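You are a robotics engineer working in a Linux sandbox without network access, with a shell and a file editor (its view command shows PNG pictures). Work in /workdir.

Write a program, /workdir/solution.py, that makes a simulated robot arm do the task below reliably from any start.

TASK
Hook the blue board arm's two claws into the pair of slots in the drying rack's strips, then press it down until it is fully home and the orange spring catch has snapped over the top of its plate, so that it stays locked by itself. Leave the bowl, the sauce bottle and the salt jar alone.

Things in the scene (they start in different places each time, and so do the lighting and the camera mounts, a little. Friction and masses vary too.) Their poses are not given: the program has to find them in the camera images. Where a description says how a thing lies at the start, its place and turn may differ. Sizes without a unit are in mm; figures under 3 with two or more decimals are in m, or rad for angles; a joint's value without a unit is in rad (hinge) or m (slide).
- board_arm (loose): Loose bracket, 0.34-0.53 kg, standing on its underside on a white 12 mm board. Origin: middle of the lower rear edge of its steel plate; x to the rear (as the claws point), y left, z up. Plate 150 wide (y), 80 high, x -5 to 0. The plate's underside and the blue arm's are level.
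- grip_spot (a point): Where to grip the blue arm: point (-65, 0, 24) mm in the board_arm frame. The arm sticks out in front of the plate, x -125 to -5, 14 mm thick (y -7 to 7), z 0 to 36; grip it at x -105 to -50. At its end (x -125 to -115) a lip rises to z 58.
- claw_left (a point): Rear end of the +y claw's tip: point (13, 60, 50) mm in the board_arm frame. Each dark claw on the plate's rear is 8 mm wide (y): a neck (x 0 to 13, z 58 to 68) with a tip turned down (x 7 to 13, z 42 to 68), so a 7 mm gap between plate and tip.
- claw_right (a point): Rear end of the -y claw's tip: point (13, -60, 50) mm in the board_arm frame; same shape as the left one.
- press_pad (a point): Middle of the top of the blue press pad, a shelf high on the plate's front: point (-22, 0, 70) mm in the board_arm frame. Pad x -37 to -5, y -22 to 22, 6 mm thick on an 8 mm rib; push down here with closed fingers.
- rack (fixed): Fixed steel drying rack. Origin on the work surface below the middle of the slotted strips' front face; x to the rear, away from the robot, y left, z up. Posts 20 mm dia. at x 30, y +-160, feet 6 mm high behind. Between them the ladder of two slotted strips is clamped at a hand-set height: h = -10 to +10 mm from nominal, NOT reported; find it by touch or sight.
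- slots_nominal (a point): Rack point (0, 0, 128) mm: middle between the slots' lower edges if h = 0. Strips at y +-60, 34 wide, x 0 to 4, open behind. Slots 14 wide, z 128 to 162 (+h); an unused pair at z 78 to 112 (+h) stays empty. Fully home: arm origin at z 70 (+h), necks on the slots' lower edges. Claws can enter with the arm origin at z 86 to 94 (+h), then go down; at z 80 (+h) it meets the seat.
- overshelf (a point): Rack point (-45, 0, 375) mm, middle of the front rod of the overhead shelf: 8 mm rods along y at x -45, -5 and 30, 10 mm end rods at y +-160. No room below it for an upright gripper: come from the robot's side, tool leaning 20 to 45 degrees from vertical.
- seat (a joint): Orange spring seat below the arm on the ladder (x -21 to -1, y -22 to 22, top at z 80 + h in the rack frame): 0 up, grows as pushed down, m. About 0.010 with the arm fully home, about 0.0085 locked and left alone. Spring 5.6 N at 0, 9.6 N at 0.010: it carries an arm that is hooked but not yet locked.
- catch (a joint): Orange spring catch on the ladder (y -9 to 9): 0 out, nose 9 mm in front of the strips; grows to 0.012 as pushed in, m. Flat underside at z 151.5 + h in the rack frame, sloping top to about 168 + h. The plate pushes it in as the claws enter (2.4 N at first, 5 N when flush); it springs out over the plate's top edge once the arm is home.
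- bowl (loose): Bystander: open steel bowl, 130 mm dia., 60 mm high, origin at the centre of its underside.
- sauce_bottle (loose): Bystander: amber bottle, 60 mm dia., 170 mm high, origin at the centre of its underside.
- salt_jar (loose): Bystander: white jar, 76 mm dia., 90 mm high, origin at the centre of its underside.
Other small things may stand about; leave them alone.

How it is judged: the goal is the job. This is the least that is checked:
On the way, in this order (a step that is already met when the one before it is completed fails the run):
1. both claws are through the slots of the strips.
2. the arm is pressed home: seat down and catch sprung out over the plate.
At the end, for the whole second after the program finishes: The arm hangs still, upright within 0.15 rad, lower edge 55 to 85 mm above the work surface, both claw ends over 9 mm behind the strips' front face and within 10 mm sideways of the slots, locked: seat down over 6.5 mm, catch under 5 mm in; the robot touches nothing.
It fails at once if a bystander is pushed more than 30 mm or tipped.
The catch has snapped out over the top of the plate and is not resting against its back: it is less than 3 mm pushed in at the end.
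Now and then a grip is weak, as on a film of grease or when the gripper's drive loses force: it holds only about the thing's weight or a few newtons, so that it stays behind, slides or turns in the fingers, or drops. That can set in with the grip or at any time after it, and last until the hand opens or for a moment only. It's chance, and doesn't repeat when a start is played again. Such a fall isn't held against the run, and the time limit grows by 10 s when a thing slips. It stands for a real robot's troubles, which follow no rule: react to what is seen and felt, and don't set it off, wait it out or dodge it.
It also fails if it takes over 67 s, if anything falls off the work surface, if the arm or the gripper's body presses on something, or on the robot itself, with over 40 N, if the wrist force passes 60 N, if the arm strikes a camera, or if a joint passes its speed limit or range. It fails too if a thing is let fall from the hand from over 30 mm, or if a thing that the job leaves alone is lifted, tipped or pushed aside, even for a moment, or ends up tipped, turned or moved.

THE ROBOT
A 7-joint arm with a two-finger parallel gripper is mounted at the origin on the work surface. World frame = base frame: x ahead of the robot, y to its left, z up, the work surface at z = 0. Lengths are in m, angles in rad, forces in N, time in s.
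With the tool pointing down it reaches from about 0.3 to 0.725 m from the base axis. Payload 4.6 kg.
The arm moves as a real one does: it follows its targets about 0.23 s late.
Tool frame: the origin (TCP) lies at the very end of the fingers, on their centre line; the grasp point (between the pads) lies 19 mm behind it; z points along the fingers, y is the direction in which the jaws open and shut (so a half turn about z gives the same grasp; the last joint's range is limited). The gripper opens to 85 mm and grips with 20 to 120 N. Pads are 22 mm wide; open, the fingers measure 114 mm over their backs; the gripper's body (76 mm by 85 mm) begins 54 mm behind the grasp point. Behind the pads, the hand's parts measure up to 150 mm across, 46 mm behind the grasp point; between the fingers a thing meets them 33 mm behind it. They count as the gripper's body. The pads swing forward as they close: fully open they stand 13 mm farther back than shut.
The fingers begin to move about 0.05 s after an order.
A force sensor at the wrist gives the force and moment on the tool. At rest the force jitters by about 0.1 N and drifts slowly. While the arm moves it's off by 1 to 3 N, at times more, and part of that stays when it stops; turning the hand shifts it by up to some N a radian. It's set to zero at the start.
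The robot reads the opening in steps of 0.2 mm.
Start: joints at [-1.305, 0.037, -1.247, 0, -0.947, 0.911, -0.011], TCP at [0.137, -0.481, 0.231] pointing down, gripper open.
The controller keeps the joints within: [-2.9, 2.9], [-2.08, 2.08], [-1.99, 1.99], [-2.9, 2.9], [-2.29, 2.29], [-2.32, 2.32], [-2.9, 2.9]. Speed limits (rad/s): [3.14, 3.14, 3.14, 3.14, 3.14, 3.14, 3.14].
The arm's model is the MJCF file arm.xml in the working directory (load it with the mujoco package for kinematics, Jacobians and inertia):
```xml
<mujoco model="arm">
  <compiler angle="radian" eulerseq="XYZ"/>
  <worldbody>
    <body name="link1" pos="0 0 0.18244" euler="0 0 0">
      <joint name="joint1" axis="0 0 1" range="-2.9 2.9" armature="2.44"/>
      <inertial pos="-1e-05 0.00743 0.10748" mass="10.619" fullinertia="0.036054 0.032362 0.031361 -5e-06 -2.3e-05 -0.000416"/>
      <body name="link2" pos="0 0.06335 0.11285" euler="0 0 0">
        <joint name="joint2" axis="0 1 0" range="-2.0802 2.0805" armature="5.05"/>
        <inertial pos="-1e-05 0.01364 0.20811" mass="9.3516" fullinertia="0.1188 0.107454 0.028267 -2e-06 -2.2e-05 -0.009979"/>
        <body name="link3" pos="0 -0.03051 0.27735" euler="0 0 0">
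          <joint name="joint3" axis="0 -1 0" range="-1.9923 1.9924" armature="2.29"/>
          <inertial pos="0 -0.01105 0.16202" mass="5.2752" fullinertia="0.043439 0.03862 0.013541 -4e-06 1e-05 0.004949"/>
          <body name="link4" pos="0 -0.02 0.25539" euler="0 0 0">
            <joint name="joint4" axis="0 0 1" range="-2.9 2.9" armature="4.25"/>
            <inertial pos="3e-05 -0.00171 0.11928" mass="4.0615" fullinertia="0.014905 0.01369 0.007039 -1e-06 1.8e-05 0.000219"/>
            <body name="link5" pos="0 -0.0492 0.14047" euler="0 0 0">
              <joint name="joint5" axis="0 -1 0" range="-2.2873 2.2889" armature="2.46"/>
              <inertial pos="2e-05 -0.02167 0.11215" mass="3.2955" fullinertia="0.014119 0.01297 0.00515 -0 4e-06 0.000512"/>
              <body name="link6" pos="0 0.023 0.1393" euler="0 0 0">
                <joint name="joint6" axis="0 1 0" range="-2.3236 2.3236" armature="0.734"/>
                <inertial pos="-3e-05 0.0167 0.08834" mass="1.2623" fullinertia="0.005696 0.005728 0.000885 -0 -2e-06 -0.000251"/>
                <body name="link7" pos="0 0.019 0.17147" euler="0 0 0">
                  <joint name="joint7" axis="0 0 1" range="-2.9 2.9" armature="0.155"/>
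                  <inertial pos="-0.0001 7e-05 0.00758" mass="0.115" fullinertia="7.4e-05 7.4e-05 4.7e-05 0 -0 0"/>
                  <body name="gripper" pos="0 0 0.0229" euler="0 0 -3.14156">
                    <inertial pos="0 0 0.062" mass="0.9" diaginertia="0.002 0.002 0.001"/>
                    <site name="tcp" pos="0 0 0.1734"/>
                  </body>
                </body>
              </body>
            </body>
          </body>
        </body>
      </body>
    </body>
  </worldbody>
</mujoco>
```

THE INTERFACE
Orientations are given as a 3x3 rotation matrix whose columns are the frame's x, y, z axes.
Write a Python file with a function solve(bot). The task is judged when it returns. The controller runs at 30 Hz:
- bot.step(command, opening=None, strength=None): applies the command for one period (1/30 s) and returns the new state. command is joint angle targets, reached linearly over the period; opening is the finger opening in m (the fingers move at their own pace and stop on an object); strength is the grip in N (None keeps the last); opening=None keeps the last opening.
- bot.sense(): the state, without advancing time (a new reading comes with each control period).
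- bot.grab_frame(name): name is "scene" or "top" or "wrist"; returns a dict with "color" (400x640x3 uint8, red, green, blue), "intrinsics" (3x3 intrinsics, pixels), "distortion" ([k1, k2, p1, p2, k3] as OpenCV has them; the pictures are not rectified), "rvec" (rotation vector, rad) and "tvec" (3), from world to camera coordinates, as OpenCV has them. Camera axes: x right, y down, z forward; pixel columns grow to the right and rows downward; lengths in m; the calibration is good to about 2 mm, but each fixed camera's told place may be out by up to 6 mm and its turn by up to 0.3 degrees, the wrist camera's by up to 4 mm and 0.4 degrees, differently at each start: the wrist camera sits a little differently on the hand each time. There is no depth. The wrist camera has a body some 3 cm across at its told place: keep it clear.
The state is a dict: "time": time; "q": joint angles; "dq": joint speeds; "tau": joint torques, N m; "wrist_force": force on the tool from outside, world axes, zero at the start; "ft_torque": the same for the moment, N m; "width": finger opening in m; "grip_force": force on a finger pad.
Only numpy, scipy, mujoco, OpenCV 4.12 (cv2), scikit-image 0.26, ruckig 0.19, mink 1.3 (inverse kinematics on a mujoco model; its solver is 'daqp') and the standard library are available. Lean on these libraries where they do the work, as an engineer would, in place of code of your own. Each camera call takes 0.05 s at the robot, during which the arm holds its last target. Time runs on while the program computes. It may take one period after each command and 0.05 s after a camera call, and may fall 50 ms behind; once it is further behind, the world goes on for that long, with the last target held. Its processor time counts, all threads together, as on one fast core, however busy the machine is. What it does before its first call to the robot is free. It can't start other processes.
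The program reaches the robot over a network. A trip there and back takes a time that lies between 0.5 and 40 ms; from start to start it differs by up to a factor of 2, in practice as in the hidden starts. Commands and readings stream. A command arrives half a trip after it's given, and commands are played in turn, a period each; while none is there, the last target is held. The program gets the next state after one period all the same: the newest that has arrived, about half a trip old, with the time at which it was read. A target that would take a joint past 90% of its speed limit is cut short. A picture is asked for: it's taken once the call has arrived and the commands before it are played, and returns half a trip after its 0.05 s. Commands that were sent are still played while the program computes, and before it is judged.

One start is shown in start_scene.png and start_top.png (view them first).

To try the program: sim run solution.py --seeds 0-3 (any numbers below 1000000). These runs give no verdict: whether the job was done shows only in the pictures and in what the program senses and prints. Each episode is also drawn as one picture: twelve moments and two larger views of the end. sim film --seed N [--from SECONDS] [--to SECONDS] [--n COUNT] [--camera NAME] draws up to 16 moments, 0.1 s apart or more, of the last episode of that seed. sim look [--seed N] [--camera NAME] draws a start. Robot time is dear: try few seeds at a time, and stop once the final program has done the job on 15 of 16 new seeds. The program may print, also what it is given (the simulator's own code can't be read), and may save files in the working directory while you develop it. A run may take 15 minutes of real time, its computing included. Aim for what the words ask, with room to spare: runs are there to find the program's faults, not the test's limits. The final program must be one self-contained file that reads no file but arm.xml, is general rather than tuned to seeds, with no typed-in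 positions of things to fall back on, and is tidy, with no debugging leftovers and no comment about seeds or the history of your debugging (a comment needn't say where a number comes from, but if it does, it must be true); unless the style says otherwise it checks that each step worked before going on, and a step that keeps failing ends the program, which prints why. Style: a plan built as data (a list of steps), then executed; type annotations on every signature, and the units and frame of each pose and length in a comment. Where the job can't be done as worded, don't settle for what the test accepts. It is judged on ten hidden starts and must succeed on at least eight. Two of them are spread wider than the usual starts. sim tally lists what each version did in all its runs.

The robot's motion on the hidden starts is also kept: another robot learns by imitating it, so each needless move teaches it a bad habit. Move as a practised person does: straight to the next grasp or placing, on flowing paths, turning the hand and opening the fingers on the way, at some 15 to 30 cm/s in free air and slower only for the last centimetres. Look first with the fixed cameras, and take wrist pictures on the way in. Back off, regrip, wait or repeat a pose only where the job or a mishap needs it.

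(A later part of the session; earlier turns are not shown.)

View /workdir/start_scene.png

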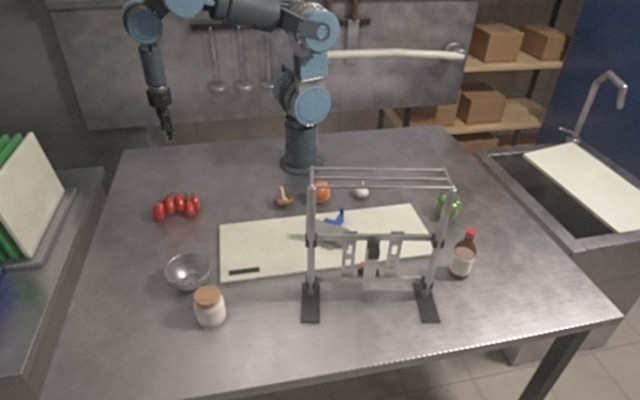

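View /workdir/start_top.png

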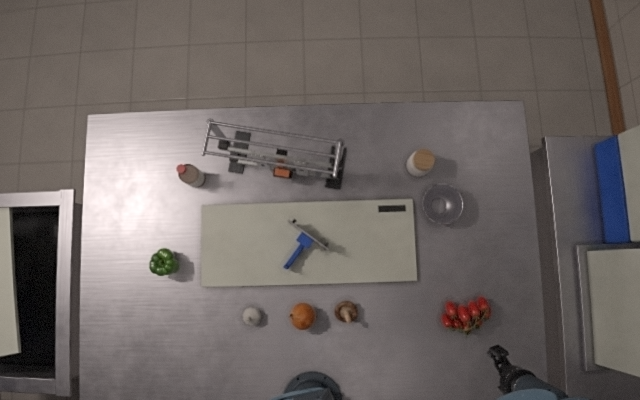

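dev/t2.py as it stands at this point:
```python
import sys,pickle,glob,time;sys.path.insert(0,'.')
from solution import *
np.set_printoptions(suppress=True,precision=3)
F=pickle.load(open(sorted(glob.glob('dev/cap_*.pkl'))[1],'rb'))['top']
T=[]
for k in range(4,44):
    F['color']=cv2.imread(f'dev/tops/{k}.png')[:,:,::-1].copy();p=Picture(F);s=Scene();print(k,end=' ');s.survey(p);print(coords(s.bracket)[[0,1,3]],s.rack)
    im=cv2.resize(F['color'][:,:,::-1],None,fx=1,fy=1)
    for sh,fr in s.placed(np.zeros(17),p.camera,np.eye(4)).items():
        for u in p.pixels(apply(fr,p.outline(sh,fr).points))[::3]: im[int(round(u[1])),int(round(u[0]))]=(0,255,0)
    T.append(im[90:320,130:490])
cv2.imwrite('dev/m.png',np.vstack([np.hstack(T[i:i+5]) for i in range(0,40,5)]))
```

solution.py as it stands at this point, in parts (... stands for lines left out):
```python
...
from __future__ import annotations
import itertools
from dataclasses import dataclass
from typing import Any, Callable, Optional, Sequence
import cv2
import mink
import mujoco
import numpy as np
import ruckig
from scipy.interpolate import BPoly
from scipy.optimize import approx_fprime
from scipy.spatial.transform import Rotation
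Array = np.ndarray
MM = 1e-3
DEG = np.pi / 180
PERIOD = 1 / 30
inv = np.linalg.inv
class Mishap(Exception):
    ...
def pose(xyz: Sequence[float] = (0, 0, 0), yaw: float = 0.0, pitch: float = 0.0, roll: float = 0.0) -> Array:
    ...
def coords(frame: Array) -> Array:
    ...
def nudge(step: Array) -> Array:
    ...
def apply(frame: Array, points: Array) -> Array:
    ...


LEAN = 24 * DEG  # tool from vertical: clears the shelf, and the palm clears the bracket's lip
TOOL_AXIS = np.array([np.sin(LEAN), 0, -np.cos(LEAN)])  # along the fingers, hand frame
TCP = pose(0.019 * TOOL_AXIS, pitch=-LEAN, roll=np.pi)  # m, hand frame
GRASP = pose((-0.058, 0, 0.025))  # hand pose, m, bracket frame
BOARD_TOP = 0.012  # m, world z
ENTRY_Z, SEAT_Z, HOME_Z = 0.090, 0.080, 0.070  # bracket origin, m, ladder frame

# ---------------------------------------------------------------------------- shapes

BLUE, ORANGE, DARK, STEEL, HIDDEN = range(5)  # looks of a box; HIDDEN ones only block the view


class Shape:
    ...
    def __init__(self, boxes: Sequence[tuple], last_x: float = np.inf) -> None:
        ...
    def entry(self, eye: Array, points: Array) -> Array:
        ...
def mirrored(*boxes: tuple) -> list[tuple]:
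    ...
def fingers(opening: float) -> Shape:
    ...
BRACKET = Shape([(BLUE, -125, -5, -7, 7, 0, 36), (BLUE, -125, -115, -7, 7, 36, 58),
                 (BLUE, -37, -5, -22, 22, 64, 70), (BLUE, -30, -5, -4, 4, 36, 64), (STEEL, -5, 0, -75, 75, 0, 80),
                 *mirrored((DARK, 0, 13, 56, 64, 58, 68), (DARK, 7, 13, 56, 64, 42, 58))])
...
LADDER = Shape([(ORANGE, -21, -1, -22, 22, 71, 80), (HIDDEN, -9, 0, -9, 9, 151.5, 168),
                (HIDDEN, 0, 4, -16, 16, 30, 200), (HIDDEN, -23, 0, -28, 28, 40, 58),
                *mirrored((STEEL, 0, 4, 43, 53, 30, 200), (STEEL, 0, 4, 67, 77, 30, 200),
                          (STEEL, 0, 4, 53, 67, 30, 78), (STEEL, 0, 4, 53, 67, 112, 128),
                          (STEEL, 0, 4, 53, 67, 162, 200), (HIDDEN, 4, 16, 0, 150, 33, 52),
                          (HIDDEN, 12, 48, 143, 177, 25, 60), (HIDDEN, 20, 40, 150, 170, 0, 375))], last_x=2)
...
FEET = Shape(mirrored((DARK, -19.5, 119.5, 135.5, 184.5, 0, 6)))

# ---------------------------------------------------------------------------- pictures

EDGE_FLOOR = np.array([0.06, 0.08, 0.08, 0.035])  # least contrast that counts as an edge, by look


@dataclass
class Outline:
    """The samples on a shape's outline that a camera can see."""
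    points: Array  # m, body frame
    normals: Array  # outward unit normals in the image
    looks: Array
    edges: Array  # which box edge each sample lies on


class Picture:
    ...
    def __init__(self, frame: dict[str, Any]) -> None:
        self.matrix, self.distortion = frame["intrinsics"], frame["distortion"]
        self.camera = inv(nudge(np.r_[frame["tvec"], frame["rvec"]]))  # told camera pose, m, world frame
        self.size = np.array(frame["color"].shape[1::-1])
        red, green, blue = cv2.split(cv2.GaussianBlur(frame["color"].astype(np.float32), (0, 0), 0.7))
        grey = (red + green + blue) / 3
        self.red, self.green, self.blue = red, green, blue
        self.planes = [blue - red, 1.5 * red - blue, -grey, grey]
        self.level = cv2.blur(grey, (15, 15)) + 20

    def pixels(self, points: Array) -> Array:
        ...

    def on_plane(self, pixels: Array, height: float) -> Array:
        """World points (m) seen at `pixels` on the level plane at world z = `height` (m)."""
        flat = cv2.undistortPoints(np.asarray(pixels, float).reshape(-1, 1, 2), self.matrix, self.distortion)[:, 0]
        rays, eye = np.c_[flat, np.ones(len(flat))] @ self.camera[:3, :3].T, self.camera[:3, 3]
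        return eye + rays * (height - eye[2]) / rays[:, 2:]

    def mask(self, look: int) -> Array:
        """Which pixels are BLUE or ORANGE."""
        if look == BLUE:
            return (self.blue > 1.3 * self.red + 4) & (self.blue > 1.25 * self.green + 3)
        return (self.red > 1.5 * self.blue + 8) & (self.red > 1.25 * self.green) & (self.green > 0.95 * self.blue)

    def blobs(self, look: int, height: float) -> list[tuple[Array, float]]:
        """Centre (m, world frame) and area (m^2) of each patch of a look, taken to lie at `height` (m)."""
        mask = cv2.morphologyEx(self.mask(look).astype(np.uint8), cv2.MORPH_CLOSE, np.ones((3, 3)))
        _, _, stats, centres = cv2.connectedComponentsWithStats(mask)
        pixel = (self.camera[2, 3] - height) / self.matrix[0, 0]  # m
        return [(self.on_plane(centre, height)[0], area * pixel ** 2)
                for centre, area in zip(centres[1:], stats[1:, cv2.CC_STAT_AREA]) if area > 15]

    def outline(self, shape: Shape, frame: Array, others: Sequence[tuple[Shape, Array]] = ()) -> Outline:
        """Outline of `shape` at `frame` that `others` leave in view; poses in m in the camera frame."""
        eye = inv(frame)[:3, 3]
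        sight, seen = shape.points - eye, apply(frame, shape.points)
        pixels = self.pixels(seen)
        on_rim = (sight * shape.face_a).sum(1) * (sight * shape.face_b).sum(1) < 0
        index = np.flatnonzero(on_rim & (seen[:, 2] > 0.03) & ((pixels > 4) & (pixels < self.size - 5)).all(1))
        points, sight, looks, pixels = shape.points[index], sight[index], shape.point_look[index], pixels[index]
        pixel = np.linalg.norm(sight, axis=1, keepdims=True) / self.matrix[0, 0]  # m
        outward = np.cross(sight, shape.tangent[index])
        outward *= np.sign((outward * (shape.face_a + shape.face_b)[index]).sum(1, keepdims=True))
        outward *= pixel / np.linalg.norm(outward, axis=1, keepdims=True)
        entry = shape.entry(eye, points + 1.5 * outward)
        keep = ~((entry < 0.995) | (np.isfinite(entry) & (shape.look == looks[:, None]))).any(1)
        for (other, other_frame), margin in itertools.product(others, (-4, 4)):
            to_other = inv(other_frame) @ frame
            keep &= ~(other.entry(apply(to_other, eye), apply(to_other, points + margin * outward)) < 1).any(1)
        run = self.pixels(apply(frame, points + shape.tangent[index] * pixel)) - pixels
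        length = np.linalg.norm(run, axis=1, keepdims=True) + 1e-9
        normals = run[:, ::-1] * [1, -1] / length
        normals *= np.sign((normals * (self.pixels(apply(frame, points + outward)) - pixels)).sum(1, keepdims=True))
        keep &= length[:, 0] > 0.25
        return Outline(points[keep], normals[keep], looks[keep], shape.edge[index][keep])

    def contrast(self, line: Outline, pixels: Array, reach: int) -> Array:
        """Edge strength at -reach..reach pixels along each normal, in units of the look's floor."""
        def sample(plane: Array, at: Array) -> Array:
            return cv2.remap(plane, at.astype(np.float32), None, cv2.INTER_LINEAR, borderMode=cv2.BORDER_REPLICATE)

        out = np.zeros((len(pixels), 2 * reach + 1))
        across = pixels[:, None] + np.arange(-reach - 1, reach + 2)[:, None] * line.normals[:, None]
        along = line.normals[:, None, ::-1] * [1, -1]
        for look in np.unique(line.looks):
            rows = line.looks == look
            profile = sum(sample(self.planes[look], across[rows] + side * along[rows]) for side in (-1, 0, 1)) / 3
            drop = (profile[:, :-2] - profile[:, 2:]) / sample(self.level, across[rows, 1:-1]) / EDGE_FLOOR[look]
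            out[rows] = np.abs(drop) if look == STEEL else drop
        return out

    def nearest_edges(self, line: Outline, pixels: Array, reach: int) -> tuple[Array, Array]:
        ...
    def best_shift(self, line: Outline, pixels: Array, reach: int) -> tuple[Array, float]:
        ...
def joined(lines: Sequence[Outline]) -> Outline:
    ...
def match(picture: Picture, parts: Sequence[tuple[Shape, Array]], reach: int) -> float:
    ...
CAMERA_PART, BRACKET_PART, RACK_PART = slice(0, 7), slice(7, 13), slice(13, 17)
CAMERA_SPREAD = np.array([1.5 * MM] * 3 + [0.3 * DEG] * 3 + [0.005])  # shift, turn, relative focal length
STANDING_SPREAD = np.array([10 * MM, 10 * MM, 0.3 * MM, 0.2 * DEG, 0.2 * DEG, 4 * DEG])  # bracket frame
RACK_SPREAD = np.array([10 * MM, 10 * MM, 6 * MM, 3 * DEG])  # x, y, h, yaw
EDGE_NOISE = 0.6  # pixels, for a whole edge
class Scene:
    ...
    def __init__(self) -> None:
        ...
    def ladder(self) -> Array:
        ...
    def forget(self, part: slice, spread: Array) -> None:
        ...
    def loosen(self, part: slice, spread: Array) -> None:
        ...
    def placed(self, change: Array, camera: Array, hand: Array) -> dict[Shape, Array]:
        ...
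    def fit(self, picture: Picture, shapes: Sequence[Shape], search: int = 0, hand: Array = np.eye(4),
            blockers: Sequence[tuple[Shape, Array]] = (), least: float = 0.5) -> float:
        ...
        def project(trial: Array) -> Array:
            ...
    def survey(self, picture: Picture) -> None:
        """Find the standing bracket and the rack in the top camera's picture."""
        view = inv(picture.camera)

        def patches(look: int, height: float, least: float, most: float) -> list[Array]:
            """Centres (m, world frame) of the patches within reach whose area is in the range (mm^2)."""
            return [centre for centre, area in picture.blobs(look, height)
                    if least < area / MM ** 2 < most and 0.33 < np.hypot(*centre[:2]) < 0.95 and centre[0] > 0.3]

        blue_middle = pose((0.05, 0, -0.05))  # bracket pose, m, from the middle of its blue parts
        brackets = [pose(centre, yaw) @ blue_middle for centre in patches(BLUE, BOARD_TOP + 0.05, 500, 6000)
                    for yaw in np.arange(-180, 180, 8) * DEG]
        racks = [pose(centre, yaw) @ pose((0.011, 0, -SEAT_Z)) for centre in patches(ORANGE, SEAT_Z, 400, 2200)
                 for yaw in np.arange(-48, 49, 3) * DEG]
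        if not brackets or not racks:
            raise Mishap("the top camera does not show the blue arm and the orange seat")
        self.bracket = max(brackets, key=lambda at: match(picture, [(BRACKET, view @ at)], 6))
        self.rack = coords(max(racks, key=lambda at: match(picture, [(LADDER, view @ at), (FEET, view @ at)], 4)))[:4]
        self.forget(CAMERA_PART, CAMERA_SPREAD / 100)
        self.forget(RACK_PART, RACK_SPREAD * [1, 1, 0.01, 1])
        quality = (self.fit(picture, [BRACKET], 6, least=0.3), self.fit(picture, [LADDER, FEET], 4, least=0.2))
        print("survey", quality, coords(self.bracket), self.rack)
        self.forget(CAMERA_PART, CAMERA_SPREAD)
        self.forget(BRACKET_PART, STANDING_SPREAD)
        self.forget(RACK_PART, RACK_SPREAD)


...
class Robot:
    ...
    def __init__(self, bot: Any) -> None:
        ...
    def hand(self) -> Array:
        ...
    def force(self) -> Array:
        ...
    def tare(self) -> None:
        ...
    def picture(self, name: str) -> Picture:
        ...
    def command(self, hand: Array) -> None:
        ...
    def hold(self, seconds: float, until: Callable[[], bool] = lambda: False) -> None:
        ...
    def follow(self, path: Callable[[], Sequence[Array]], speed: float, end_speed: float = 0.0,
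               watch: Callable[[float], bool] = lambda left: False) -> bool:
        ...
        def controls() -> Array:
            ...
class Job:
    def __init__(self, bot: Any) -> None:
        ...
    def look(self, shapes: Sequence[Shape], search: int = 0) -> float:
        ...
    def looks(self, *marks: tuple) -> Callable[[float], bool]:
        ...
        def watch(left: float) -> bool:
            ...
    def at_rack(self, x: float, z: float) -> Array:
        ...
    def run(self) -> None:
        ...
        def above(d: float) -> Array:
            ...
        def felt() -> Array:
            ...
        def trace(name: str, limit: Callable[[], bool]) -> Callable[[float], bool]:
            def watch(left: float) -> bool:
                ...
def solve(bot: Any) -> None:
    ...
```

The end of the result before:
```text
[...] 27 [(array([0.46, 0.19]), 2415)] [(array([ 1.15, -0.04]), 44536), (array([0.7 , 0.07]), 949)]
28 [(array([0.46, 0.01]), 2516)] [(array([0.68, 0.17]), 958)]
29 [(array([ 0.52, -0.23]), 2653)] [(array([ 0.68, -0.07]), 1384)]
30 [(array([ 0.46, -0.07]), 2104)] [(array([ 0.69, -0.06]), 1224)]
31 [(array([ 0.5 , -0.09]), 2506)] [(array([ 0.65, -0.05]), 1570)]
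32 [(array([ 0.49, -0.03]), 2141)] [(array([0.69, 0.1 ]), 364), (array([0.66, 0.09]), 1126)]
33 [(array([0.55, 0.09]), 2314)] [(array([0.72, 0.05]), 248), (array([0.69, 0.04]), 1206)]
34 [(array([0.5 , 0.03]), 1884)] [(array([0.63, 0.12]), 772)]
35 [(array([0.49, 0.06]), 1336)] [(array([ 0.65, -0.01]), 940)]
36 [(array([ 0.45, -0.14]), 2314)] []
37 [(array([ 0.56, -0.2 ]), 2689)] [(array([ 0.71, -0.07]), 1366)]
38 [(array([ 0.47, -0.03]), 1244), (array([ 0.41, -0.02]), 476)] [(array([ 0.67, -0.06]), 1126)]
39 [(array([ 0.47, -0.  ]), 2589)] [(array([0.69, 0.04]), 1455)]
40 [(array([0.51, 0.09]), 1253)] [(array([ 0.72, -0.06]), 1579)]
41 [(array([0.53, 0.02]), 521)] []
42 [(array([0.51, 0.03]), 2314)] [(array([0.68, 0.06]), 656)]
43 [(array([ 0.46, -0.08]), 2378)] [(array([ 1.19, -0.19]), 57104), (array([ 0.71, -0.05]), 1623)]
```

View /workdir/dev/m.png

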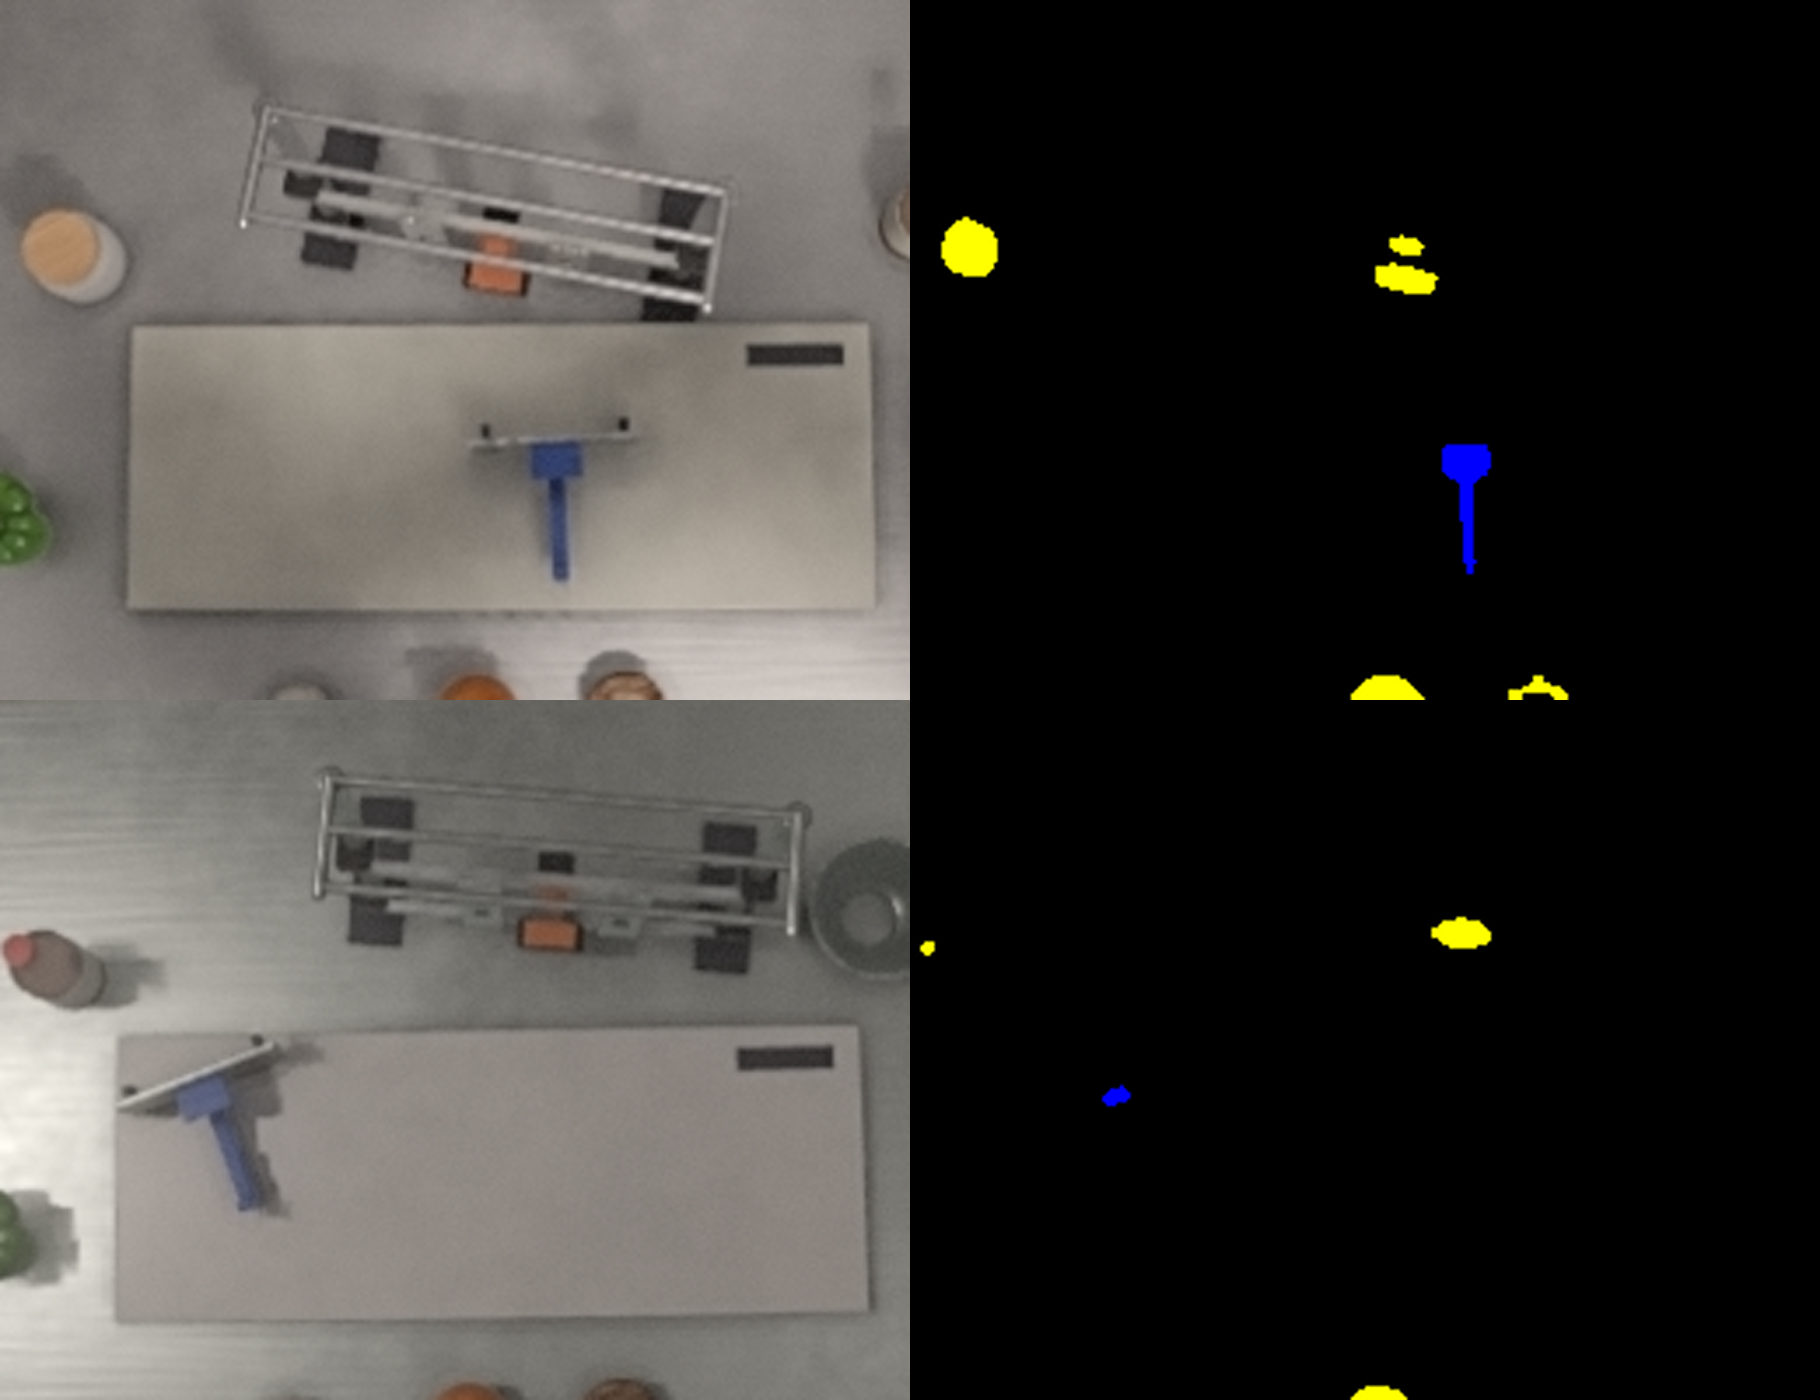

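```bash
cd /workdir; python - <<'E'
import cv2,numpy as np
T=[cv2.resize(cv2.imread(f'dev/tops/{k}.png')[100:300,170:430],None,fx=2.4,fy=2.4,interpolation=cv2.INTER_CUBIC) for k in (36,41,21,25,6,15)]
cv2.imwrite('dev/m.png',np.vstack([np.hstack(T[:3]),np.hstack(T[3:])]))
E
```

View /workdir/dev/m.png

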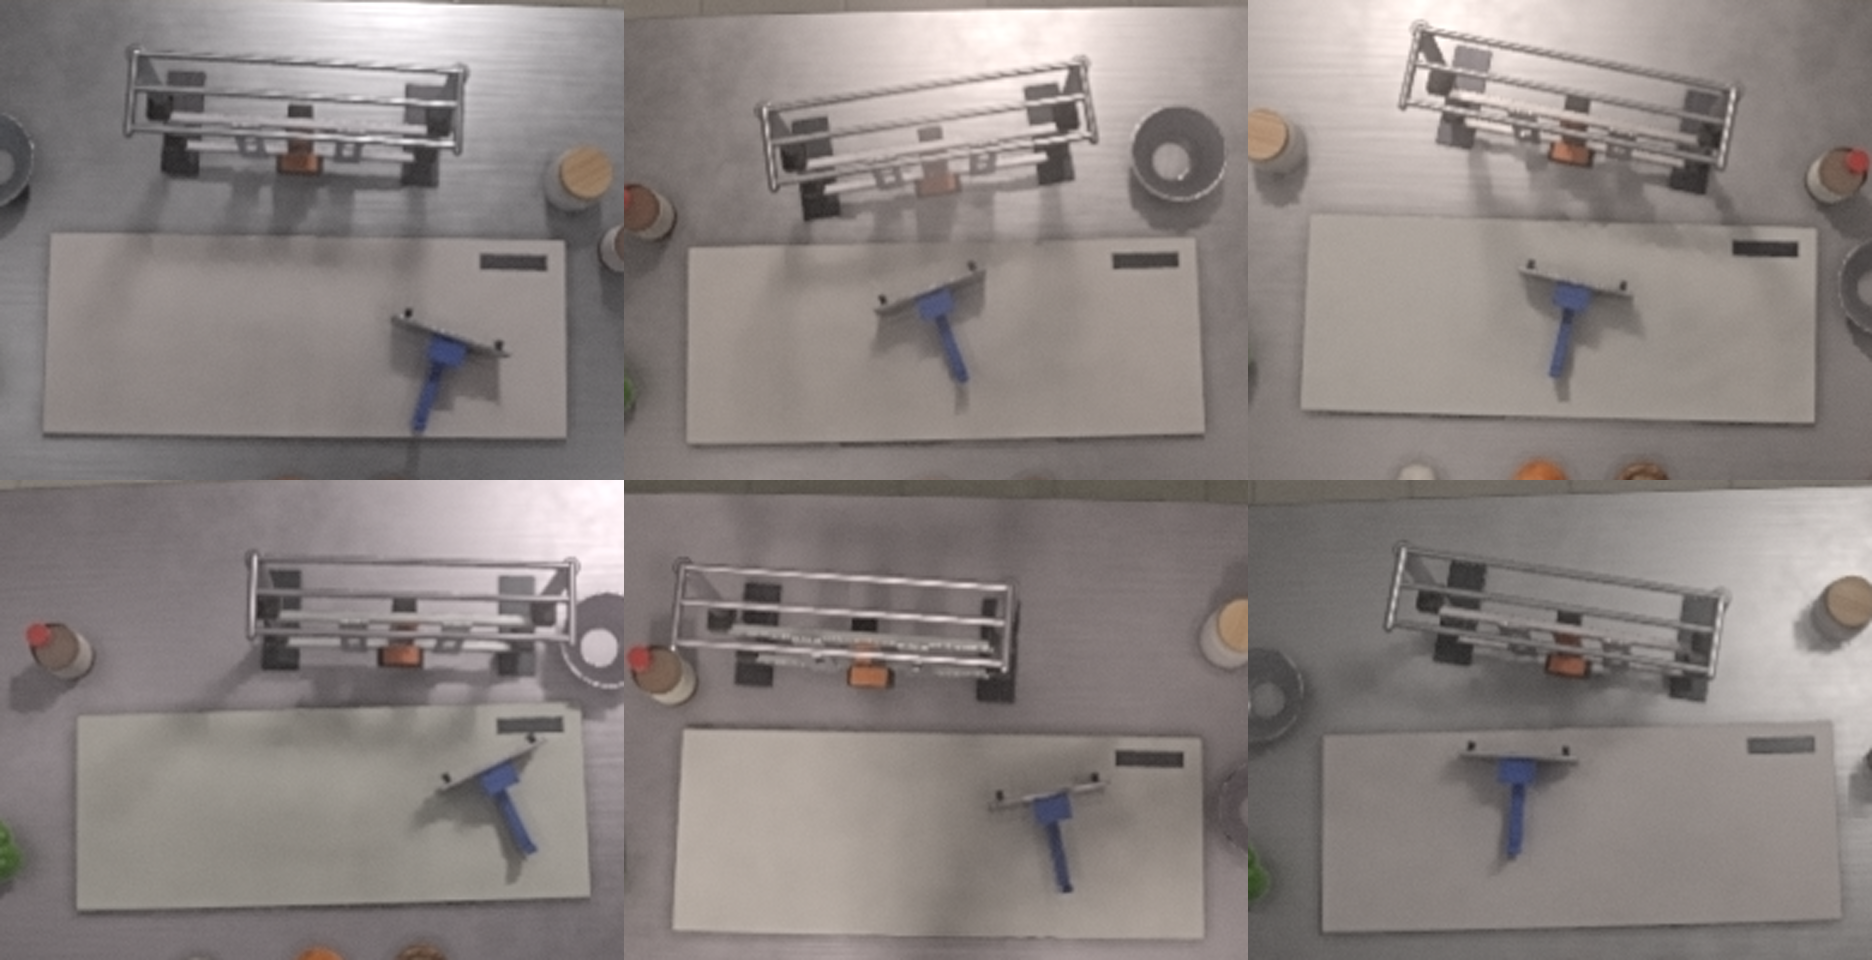

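```bash
cd /workdir; cp solution.py dev/v1.py; python - <<'E'
s=open('solution.py').read()
# ---- pictures
a=s.index("    def mask(self, look");b=s.index("    def outline(self")
s=s[:a]+'''    def tint(self, look: int) -> Array:
        """How BLUE or ORANGE each pixel is compared with the picture as a whole: about 0 for grey."""
        tint = (self.planes[BLUE] if look == BLUE else -self.planes[BLUE]) / self.level
        return tint - np.median(tint[::8, ::8])

    def plan_view(self, plane: Array, height: float) -> Array:
        """An image plane resampled on PLAN_GRID, for things at world z = `height` (m)."""
        points = np.c_[PLAN_GRID.reshape(-1, 2), np.full(PLAN_GRID[..., 0].size, height)]
        pixels = self.pixels(apply(inv(self.camera), points)).reshape(PLAN_GRID.shape)
        return sample(plane, pixels)

'''+s[b:]
s=s.replace("        self.red, self.green, self.blue = red, green, blue\n","")
s=s.replace('''        def sample(plane: Array, at: Array) -> Array:
            return cv2.remap(plane, at.astype(np.float32), None, cv2.INTER_LINEAR, borderMode=cv2.BORDER_REPLICATE)

''','')
s=s.replace('''

@dataclass
class Outline:''','''PLAN_CELL = 0.005  # m
PLAN_GRID = np.dstack(np.mgrid[0.3:1.0:PLAN_CELL, -0.55:0.55:PLAN_CELL])  # m, world x and y: the area ahead of the arm


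def sample(plane: Array, pixels: Array) -> Array:
    """An image plane read at a 2-D array of pixels."""
    return cv2.remap(plane, pixels.astype(np.float32), None, cv2.INTER_LINEAR, borderMode=cv2.BORDER_REPLICATE)


def footprint(rectangles: Sequence[tuple], yaw: float) -> Array:
    """Filter kernel that answers to rectangles (x0, x1, y0, y1; mm, body frame) turned by `yaw` (rad)."""
    radius = int(np.hypot(*np.abs(np.reshape(rectangles, (-1, 2, 2))).max((0, 2))) * MM / PLAN_CELL) + 6
    cells = np.dstack(np.mgrid[-radius:radius + 1, -radius:radius + 1]) @ pose(yaw=yaw)[:2, :2]
    inside = np.zeros(cells.shape[:2], np.float32)
    for rectangle in np.reshape(rectangles, (-1, 2, 2)) * MM / PLAN_CELL:
        depth = np.minimum(cells - rectangle[:, 0], rectangle[:, 1] - cells)
        inside = np.maximum(inside, np.clip(depth + 0.5, 0, 1).prod(2).astype(np.float32))
    return (inside - cv2.GaussianBlur(inside, (0, 0), 4)) / inside.sum()


def best_placing(views: Sequence[Array], kernels: dict[float, list[Array]]) -> Array:
    """x, y (m, world frame) and yaw (rad) at which the kernels for that yaw best fit the plan views."""
    scores = np.array([sum(cv2.filter2D(view, -1, kernel) for view, kernel in zip(views, group))
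                       for group in kernels.values()])
    turn, row, column = np.unravel_index(scores.argmax(), scores.shape)
    return np.r_[PLAN_GRID[row, column], list(kernels)[turn]]


# By yaw (rad). Rectangles in mm. Bracket frame: its blue parts. Rack frame: feet, shelf rods, seat.
BRACKET_KERNELS = {yaw: [footprint([(-125, -5, -7, 7), (-37, -5, -22, 22)], yaw)]
                   for yaw in np.arange(-120, 121, 6) * DEG}
RACK_KERNELS = {yaw: [footprint([(-20, 120, 135, 185), (-20, 120, -185, -135)], yaw),
                      footprint([(x - 4, x + 4, -160, 160) for x in (-45, -5, 30)]
                                + [(-45, 30, y - 5, y + 5) for y in (-160, 160)], yaw),
                      footprint([(-21, -1, -22, 22)], yaw)] for yaw in np.arange(-45, 46, 2.5) * DEG}


@dataclass
class Outline:''')
a=s.index("        view = inv(picture.camera)\n\n        def patches");b=s.index("        self.forget(CAMERA_PART, CAMERA_SPREAD / 100)")
s=s[:a]+'''        grey = picture.planes[STEEL]
        darkness = 1 - grey / (cv2.morphologyEx(grey, cv2.MORPH_CLOSE, np.ones((25, 25))) + 1)
        ridges = np.abs(grey - cv2.medianBlur(grey, 5)) / picture.level
        x, y, yaw = best_placing([picture.plan_view(picture.tint(BLUE), BOARD_TOP + 0.055)], BRACKET_KERNELS)
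        self.bracket = pose((x, y, BOARD_TOP), yaw)
        x, y, yaw = best_placing([picture.plan_view(np.clip(darkness / 0.4, 0, 1), 0.006),
                                  picture.plan_view(np.clip(ridges / 0.05, 0, 1), SHELF_Z),
                                  picture.plan_view(np.clip(picture.tint(ORANGE), 0, 0.4), SEAT_Z)], RACK_KERNELS)
        self.rack = np.array([x, y, 0, yaw])
'''+s[b:]
s=s.replace("ENTRY_Z, SEAT_Z","SHELF_Z = 0.375  # m, world z\nENTRY_Z, SEAT_Z")
open('solution.py','w').write(s)
E
sed -i 's/s.survey(p);print/t=time.process_time();s.survey(p);dt=time.process_time()-t;print/; $ a print("survey time",dt)' dev/t2.py; python dev/t2.py | grep survey
```

View /workdir/dev/m.png

```text
4 survey (0.9626517273576096, 0.9384141647421094) [ 0.477  0.035  0.012  0.122 -0.     0.   ] [ 0.683  0.091  0.    -0.137]
5 survey (0.9620253164556963, 0.9847677075399848) [ 0.528  0.181  0.012 -0.401  0.     0.   ] [ 0.712 -0.007  0.    -0.073]
6 survey (0.9130434782608694, 0.9413556740289413) [ 0.521 -0.125  0.012  0.196 -0.     0.   ] [ 0.676  0.102  0.    -0.051]
7 survey (0.9438405797101449, 0.9613095238095238) [ 0.547 -0.115  0.012 -0.601 -0.    -0.   ] [ 0.681  0.115 -0.    -0.12 ]
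8 survey (0.9807516040329972, 0.9587786259541984) [ 0.556 -0.022  0.012 -0.17  -0.    -0.   ] [ 0.704 -0.035  0.     0.101]
9 survey (0.9915413533834587, 0.9766917293233083) [ 0.534 -0.035  0.012 -0.186  0.    -0.   ] [ 0.693 -0.016  0.     0.103]
10 survey (0.9343482397716458, 0.942857142857143) [0.497 0.199 0.012 0.198 0.    0.   ] [ 0.699 -0.055  0.    -0.098]
11 survey (0.9771646051379638, 0.6136363636363636) [ 0.538 -0.069  0.012  0.058 -0.     0.   ] [ 0.692 -0.021  0.    -0.165]
12 survey (0.9853345554537121, 0.9826415094339622) [0.533 0.183 0.012 0.649 0.    0.   ] [ 0.704  0.031  0.    -0.115]
13 survey (0.9069373942470388, 0.9863842662632376) [ 0.587  0.242  0.012  0.4   -0.     0.   ] [ 0.726 -0.065  0.    -0.071]
14 survey (0.9822595704948646, 0.8549618320610687) [ 0.491  0.07   0.012 -0.41  -0.     0.   ] [ 0.682 -0.062  0.     0.148]
15 survey (0.9282470481380564, 0.9575757575757576) [ 0.567  0.07   0.012 -0.04  -0.     0.   ] [ 0.693  0.006  0.    -0.142]
16 survey (0.9792648444863334, 0.9689393939393939) [ 0.532  0.05   0.012 -0.165  0.     0.   ] [ 0.673  0.029  0.    -0.047]
17 survey (0.8973418881759851, 0.9556724267468069) [ 0.593 -0.191  0.012 -0.045 -0.    -0.   ] [ 0.701 -0.134  0.    -0.075]
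18 survey (0.9210526315789473, 0.6189791516894321) [ 0.575 -0.165  0.012  0.399 -0.    -0.   ] [ 0.725  0.122  0.    -0.152]
19 survey (0.9343200740055502, 0.9492697924673329) [ 0.556  0.174  0.012 -0.278 -0.     0.   ] [ 0.685  0.066  0.    -0.169]
20 survey (0.8533834586466165, 0.9619686800894856) [ 0.52  -0.074  0.012 -0.241 -0.     0.   ] [0.708 0.049 0.    0.001]
21 survey (0.8936755270394132, 0.9522409992652462) [ 0.56  -0.003  0.012 -0.22  -0.     0.   ] [ 0.735  0.005  0.    -0.182]
22 survey (0.9628924833491911, 0.9847560975609756) [ 0.555  0.036  0.012 -0.356 -0.     0.   ] [ 0.693 -0.116  0.     0.068]
23 survey (0.9440879926672775, 0.9656716417910448) [ 0.575  0.043  0.012  0.211 -0.    -0.   ] [ 0.679 -0.073 -0.    -0.153]
24 survey (0.8999186330349878, 0.9849624060150376) [ 0.538  0.246  0.012  0.188 -0.     0.   ] [ 0.666 -0.075  0.     0.006]
25 survey (0.8501413760603203, 0.9698340874811463) [ 0.56  -0.208  0.012  0.45  -0.    -0.   ] [ 0.705 -0.094  0.    -0.015]
26 survey (0.9639222941720629, 0.8796648895658796) [ 0.575 -0.164  0.012 -0.26   0.    -0.   ] [ 0.71  -0.056 -0.     0.075]
27 survey (0.9596153846153846, 0.9265033407572384) [ 0.504  0.165  0.012 -0.493  0.     0.   ] [ 0.715  0.075 -0.    -0.08 ]
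28 survey (0.96078431372549, 0.9417134831460675) [ 0.501  0.019  0.012  0.098 -0.    -0.   ] [ 0.687  0.167  0.    -0.167]
29 survey (0.8214285714285713, 0.9727272727272726) [ 0.569 -0.233  0.012  0.007  0.    -0.   ] [ 0.689 -0.07  -0.    -0.063]
30 survey (0.9691876750700279, 0.9465648854961832) [ 0.507 -0.077  0.012 -0.095 -0.    -0.   ] [ 0.702 -0.064 -0.     0.058]
31 survey (0.9833487511563366, 0.9813432835820896) [ 0.532 -0.064  0.012  0.618 -0.    -0.   ] [ 0.661 -0.05   0.     0.025]
32 survey (0.9718045112781953, 0.941397445529677) [ 0.53  -0.034  0.012 -0.186  0.    -0.   ] [ 0.675  0.09   0.    -0.058]
33 survey (0.9700272479564034, 0.9023467070401212) [ 0.598  0.089  0.012 -0.057  0.     0.   ] [ 0.705  0.041  0.    -0.112]
34 survey (0.92188919164396, 0.7568412822517592) [ 0.544  0.032  0.012  0.039 -0.    -0.   ] [0.641 0.121 0.    0.088]
35 survey (0.9676225716928768, 0.8641791044776119) [ 0.51   0.057  0.012 -0.3    0.     0.   ] [ 0.665 -0.012  0.     0.203]
36 survey (0.9619410085632731, 0.8551263001485884) [ 0.493 -0.159  0.012 -0.333 -0.     0.   ] [ 0.721  0.037 -0.    -0.043]
37 survey (0.9743354720439963, 0.9827973074046371) [ 0.609 -0.201  0.012 -0.099 -0.    -0.   ] [ 0.724 -0.068  0.     0.118]
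38 survey (0.9511070110701108, 0.9924812030075187) [ 0.497 -0.042  0.012 -0.295 -0.    -0.   ] [ 0.679 -0.055  0.     0.05 ]
39 survey (0.9605263157894736, 0.9766037735849057) [ 0.519  0.003  0.012  0.186 -0.    -0.   ] [ 0.699  0.045  0.    -0.083]
40 survey (0.9592969472710453, 0.9699021820917983) [ 0.532  0.08   0.012 -0.398  0.     0.   ] [ 0.725 -0.063  0.    -0.161]
41 survey (0.9039855072463767, 0.849624060150376) [ 0.551  0.025  0.012  0.369 -0.    -0.   ] [0.693 0.019 0.    0.161]
42 survey (0.8922101449275361, 0.8868778280542986) [ 0.547  0.055  0.012  0.596 -0.    -0.   ] [0.683 0.068 0.    0.072]
43 survey (0.9738562091503267, 0.9775449101796407) [ 0.504 -0.068  0.012  0.236  0.    -0.   ] [ 0.716 -0.044  0.     0.132]
survey time 0.33688764100000057
```

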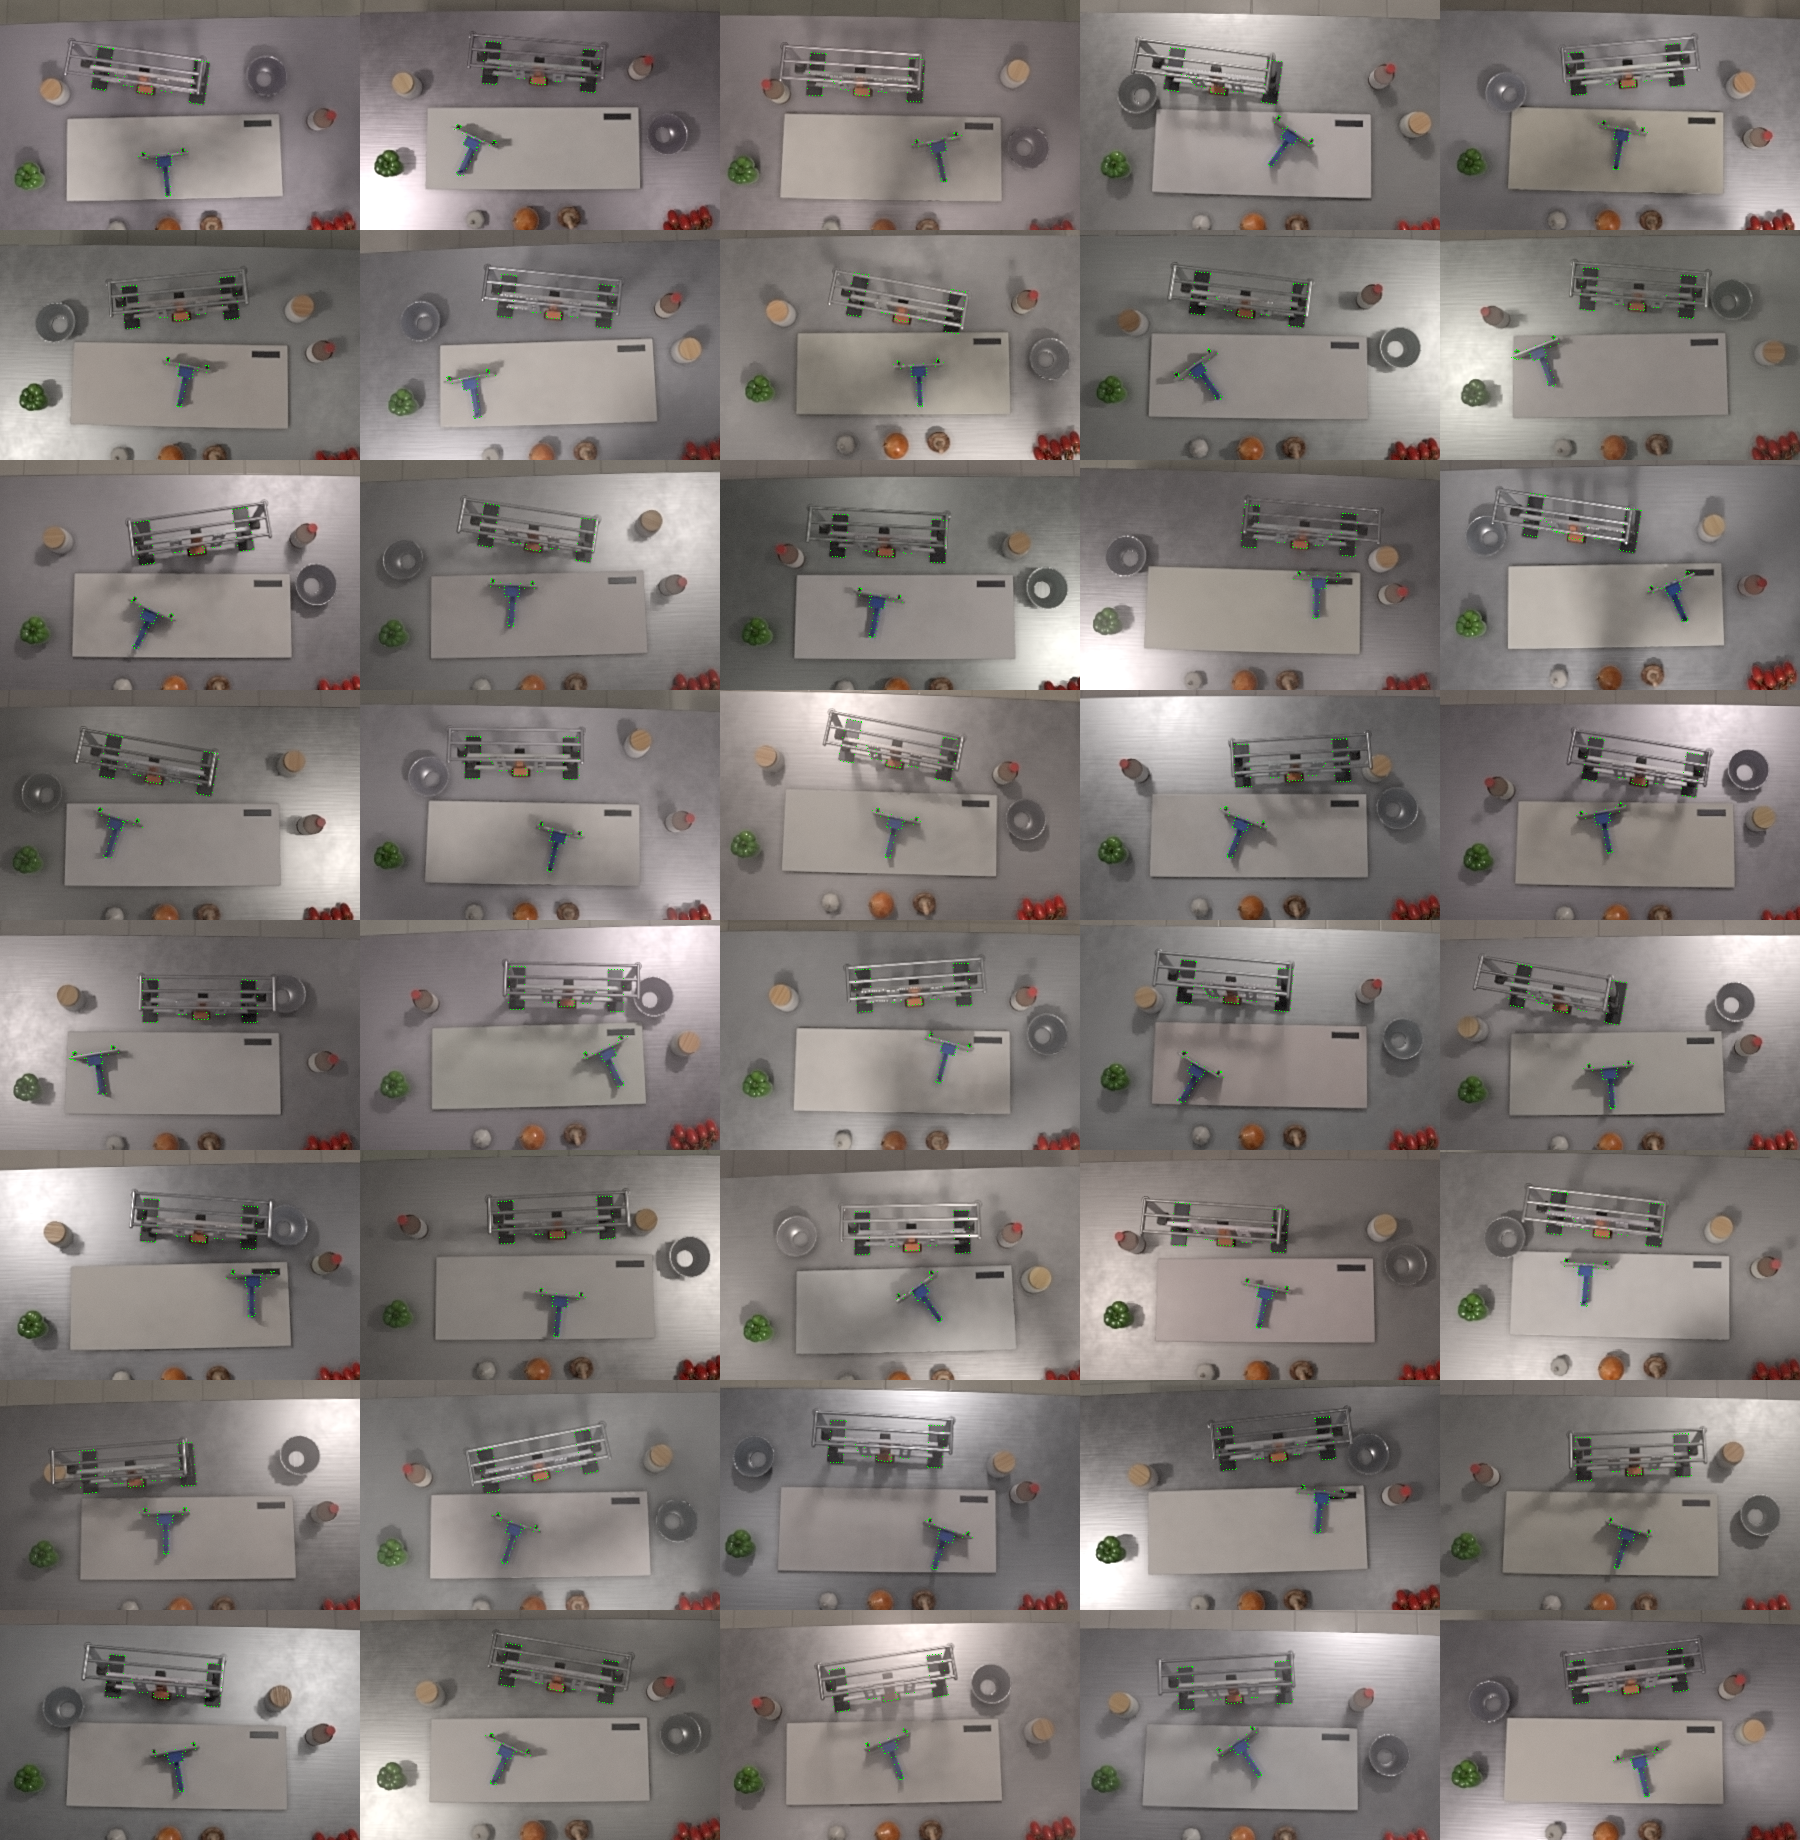

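```bash
cd /workdir; cat > dev/drop.py <<'E'
import mujoco,numpy as np,collections,sys
from scipy.spatial.transform import Rotation as R
def box(x0,x1,y0,y1,z0,z1,e=''): return f'<geom type="box" pos="{(x0+x1)/2e3} {(y0+y1)/2e3} {(z0+z1)/2e3}" size="{abs(x1-x0)/2e3} {abs(y1-y0)/2e3} {abs(z1-z0)/2e3}" {e}/>'
mir=lambda x0,x1,y0,y1,z0,z1,e='':box(x0,x1,y0,y1,z0,z1,e)+box(x0,x1,-y0,-y1,z0,z1,e)
def model(mu):
  pad=f'priority="1" friction="{mu} 0.002" condim="3"'
  return mujoco.MjModel.from_xml_string(f'''<mujoco><option timestep="0.001" cone="elliptic" impratio="10" integrator="implicitfast"/><default><geom friction="0.5" solref="0.005 1"/></default><worldbody>
<geom type="plane" size="1 1 1"/>{box(-300,-75,-300,300,0,12)}{box(-23,0,-28,28,40,58)}{box(-21,-1,-22,22,71,80)}{box(0,4,-16,16,30,200)}{box(4,16,-150,150,33,52)}
{mir(0,4,43,53,30,200)}{mir(0,4,67,77,30,200)}{mir(0,4,53,67,30,78)}{mir(0,4,53,67,112,128)}{mir(0,4,53,67,162,200)}
<body name="b"><freejoint/>{box(-125,-5,-7,7,0,36,'mass="0.09"')}{box(-125,-115,-7,7,36,58,'mass="0.005"')}{box(-37,-5,-22,22,64,70,'mass="0.012"')}{box(-5,0,-75,75,0,80,'mass="0.3"')}{mir(0,13,56,64,58,68,'mass="0.005"')}{mir(7,13,56,64,42,58,'mass="0.005"')}</body>
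<body name="h" gravcomp="1"><joint type="slide" axis="1 0 0" damping="500"/><joint type="slide" axis="0 1 0" damping="500"/><joint type="slide" axis="0 0 1" damping="500"/><body euler="0 -24 0" gravcomp="1">{box(-38,38,-42,42,54,130,'mass="1"')}{box(-19,19,-30,30,33,54,'mass="0.1"')}
<body gravcomp="1"><joint name="f1" type="slide" axis="0 -1 0" damping="100" range="-0.02 0.007"/>{box(-11,11,7,14,-19,19,pad+' mass="0.1"')}</body><body gravcomp="1"><joint name="f2" type="slide" axis="0 1 0" damping="100" range="-0.02 0.007"/>{box(-11,11,-14,-7,-19,19,pad+' mass="0.1"')}</body></body></body>
</worldbody><equality><joint joint1="f1" joint2="f2"/></equality><actuator><motor joint="f1"/><motor joint="f2"/></actuator></mujoco>''')
rng=np.random.default_rng(0);m=model(.8)
for x,z,vy in [(-130,20,.05),(-130,35,.15),(-130,55,.2),(-120,75,.2),(-100,92,.15),(-70,95,0),(-50,92,0),(-30,90,0),(-15,90,0),(-8,90,0),(-2,90,0)]:
  out=[]
  for t in range(14):
    d=mujoco.MjData(m);d.qpos[:3]=[x/1e3,0,z/1e3];d.qpos[7:10]=p=np.array([x-58,0,z+25])/1e3;d.ctrl[:]=60
    F=rng.uniform(2.5,7);dur=rng.choice([.15,.3,9,9]);
    for i in range(2200):
        v=np.array([0,vy,vy*.4]) if i<700 else np.zeros(3)
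        p=p+v*.001;d.qfrc_applied[6:9]=30000*(p-d.qpos[7:10])+500*v
        d.ctrl[:]=F/1.6 if 300<i<300+dur*1000 else 60
        mujoco.mj_step(m,d)
    e=R.from_quat(d.qpos[[4,5,6,3]]).as_euler('ZYX',degrees=True)
    out.append(f"{'H' if d.qpos[10]<.003 else ''}{e[1]:.0f}{'/r%.0f'%e[2] if abs(e[2])>10 else ''}@{d.qpos[2]*1e3:.0f}")
  print(x,z,' '.join(out))
print(m.body_ipos[1])
E
python dev/drop.py
```

```text
-130 20 H11@12 H10@14 H9@16 H2@31 H11@12 H11@12 H2@31 H11@12 H2@30 H4@27 H9@16 H11@12 H10@14 H10@14
-130 35 H26@33 39@12 39@12 H2@74 H2@74 39@12 39@12 H34@17 39@12 37@12 38@12 H3@71 37@12 37@12
-130 55 54@12 73@12 H2@108 H6@100 73@12 H14@84 73@12 73@12 73@12 H11@90 H12@88 H29@61 73@12 H27@65
-120 75 73@12 H8@115 73@12 73@12 73@12 H4@123 62@12 62@12 61@12 H4@125 H2@128 H4@123 H35@72 H12@107
-100 92 63@12 57@12 H2@131 H4@127 H3@128 73@12 H2@130 H3@128 73@12 H4@127 H2@130 73@12 H3@129 73@12
-70 95 47@12 H2@92 48@12 47@12 48@12 46@12 H3@89 H2@92 50@12 47@12 H14@67 H2@92 47@12 55@12
-50 92 H2@89 H26@48 45@12 46@12 H3@87 45@12 46@12 45@12 H2@89 H22@52 H7@79 44@12 H12@68 49@12
-30 90 H3@84 H2@86 H28@39 35@6 37@7 H6@78 H2@87 H2@86 34@6 0@12 H34@33 H8@75 0@12 H2@86
-15 90 H2@87 H5@80 H2@87 H5@80 H2@87 H5@80 H2@87 H5@80 H2@86 H5@80 H5@81 H5@80 H5@80 H5@80
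-8 90 H2@86 H2@86 H2@86 H2@87 H2@86 H2@86 H2@87 H2@86 H2@86 H2@86 H2@86 H2@87 H2@86 H2@86
-2 90 H3@80 H3@80 H2@86 H3@84 H2@87 H2@87 H2@86 H3@80 H3@80 H2@87 H2@86 H3@80 H2@86 H2@86
[-0.01706557  0.          0.03697658]
```

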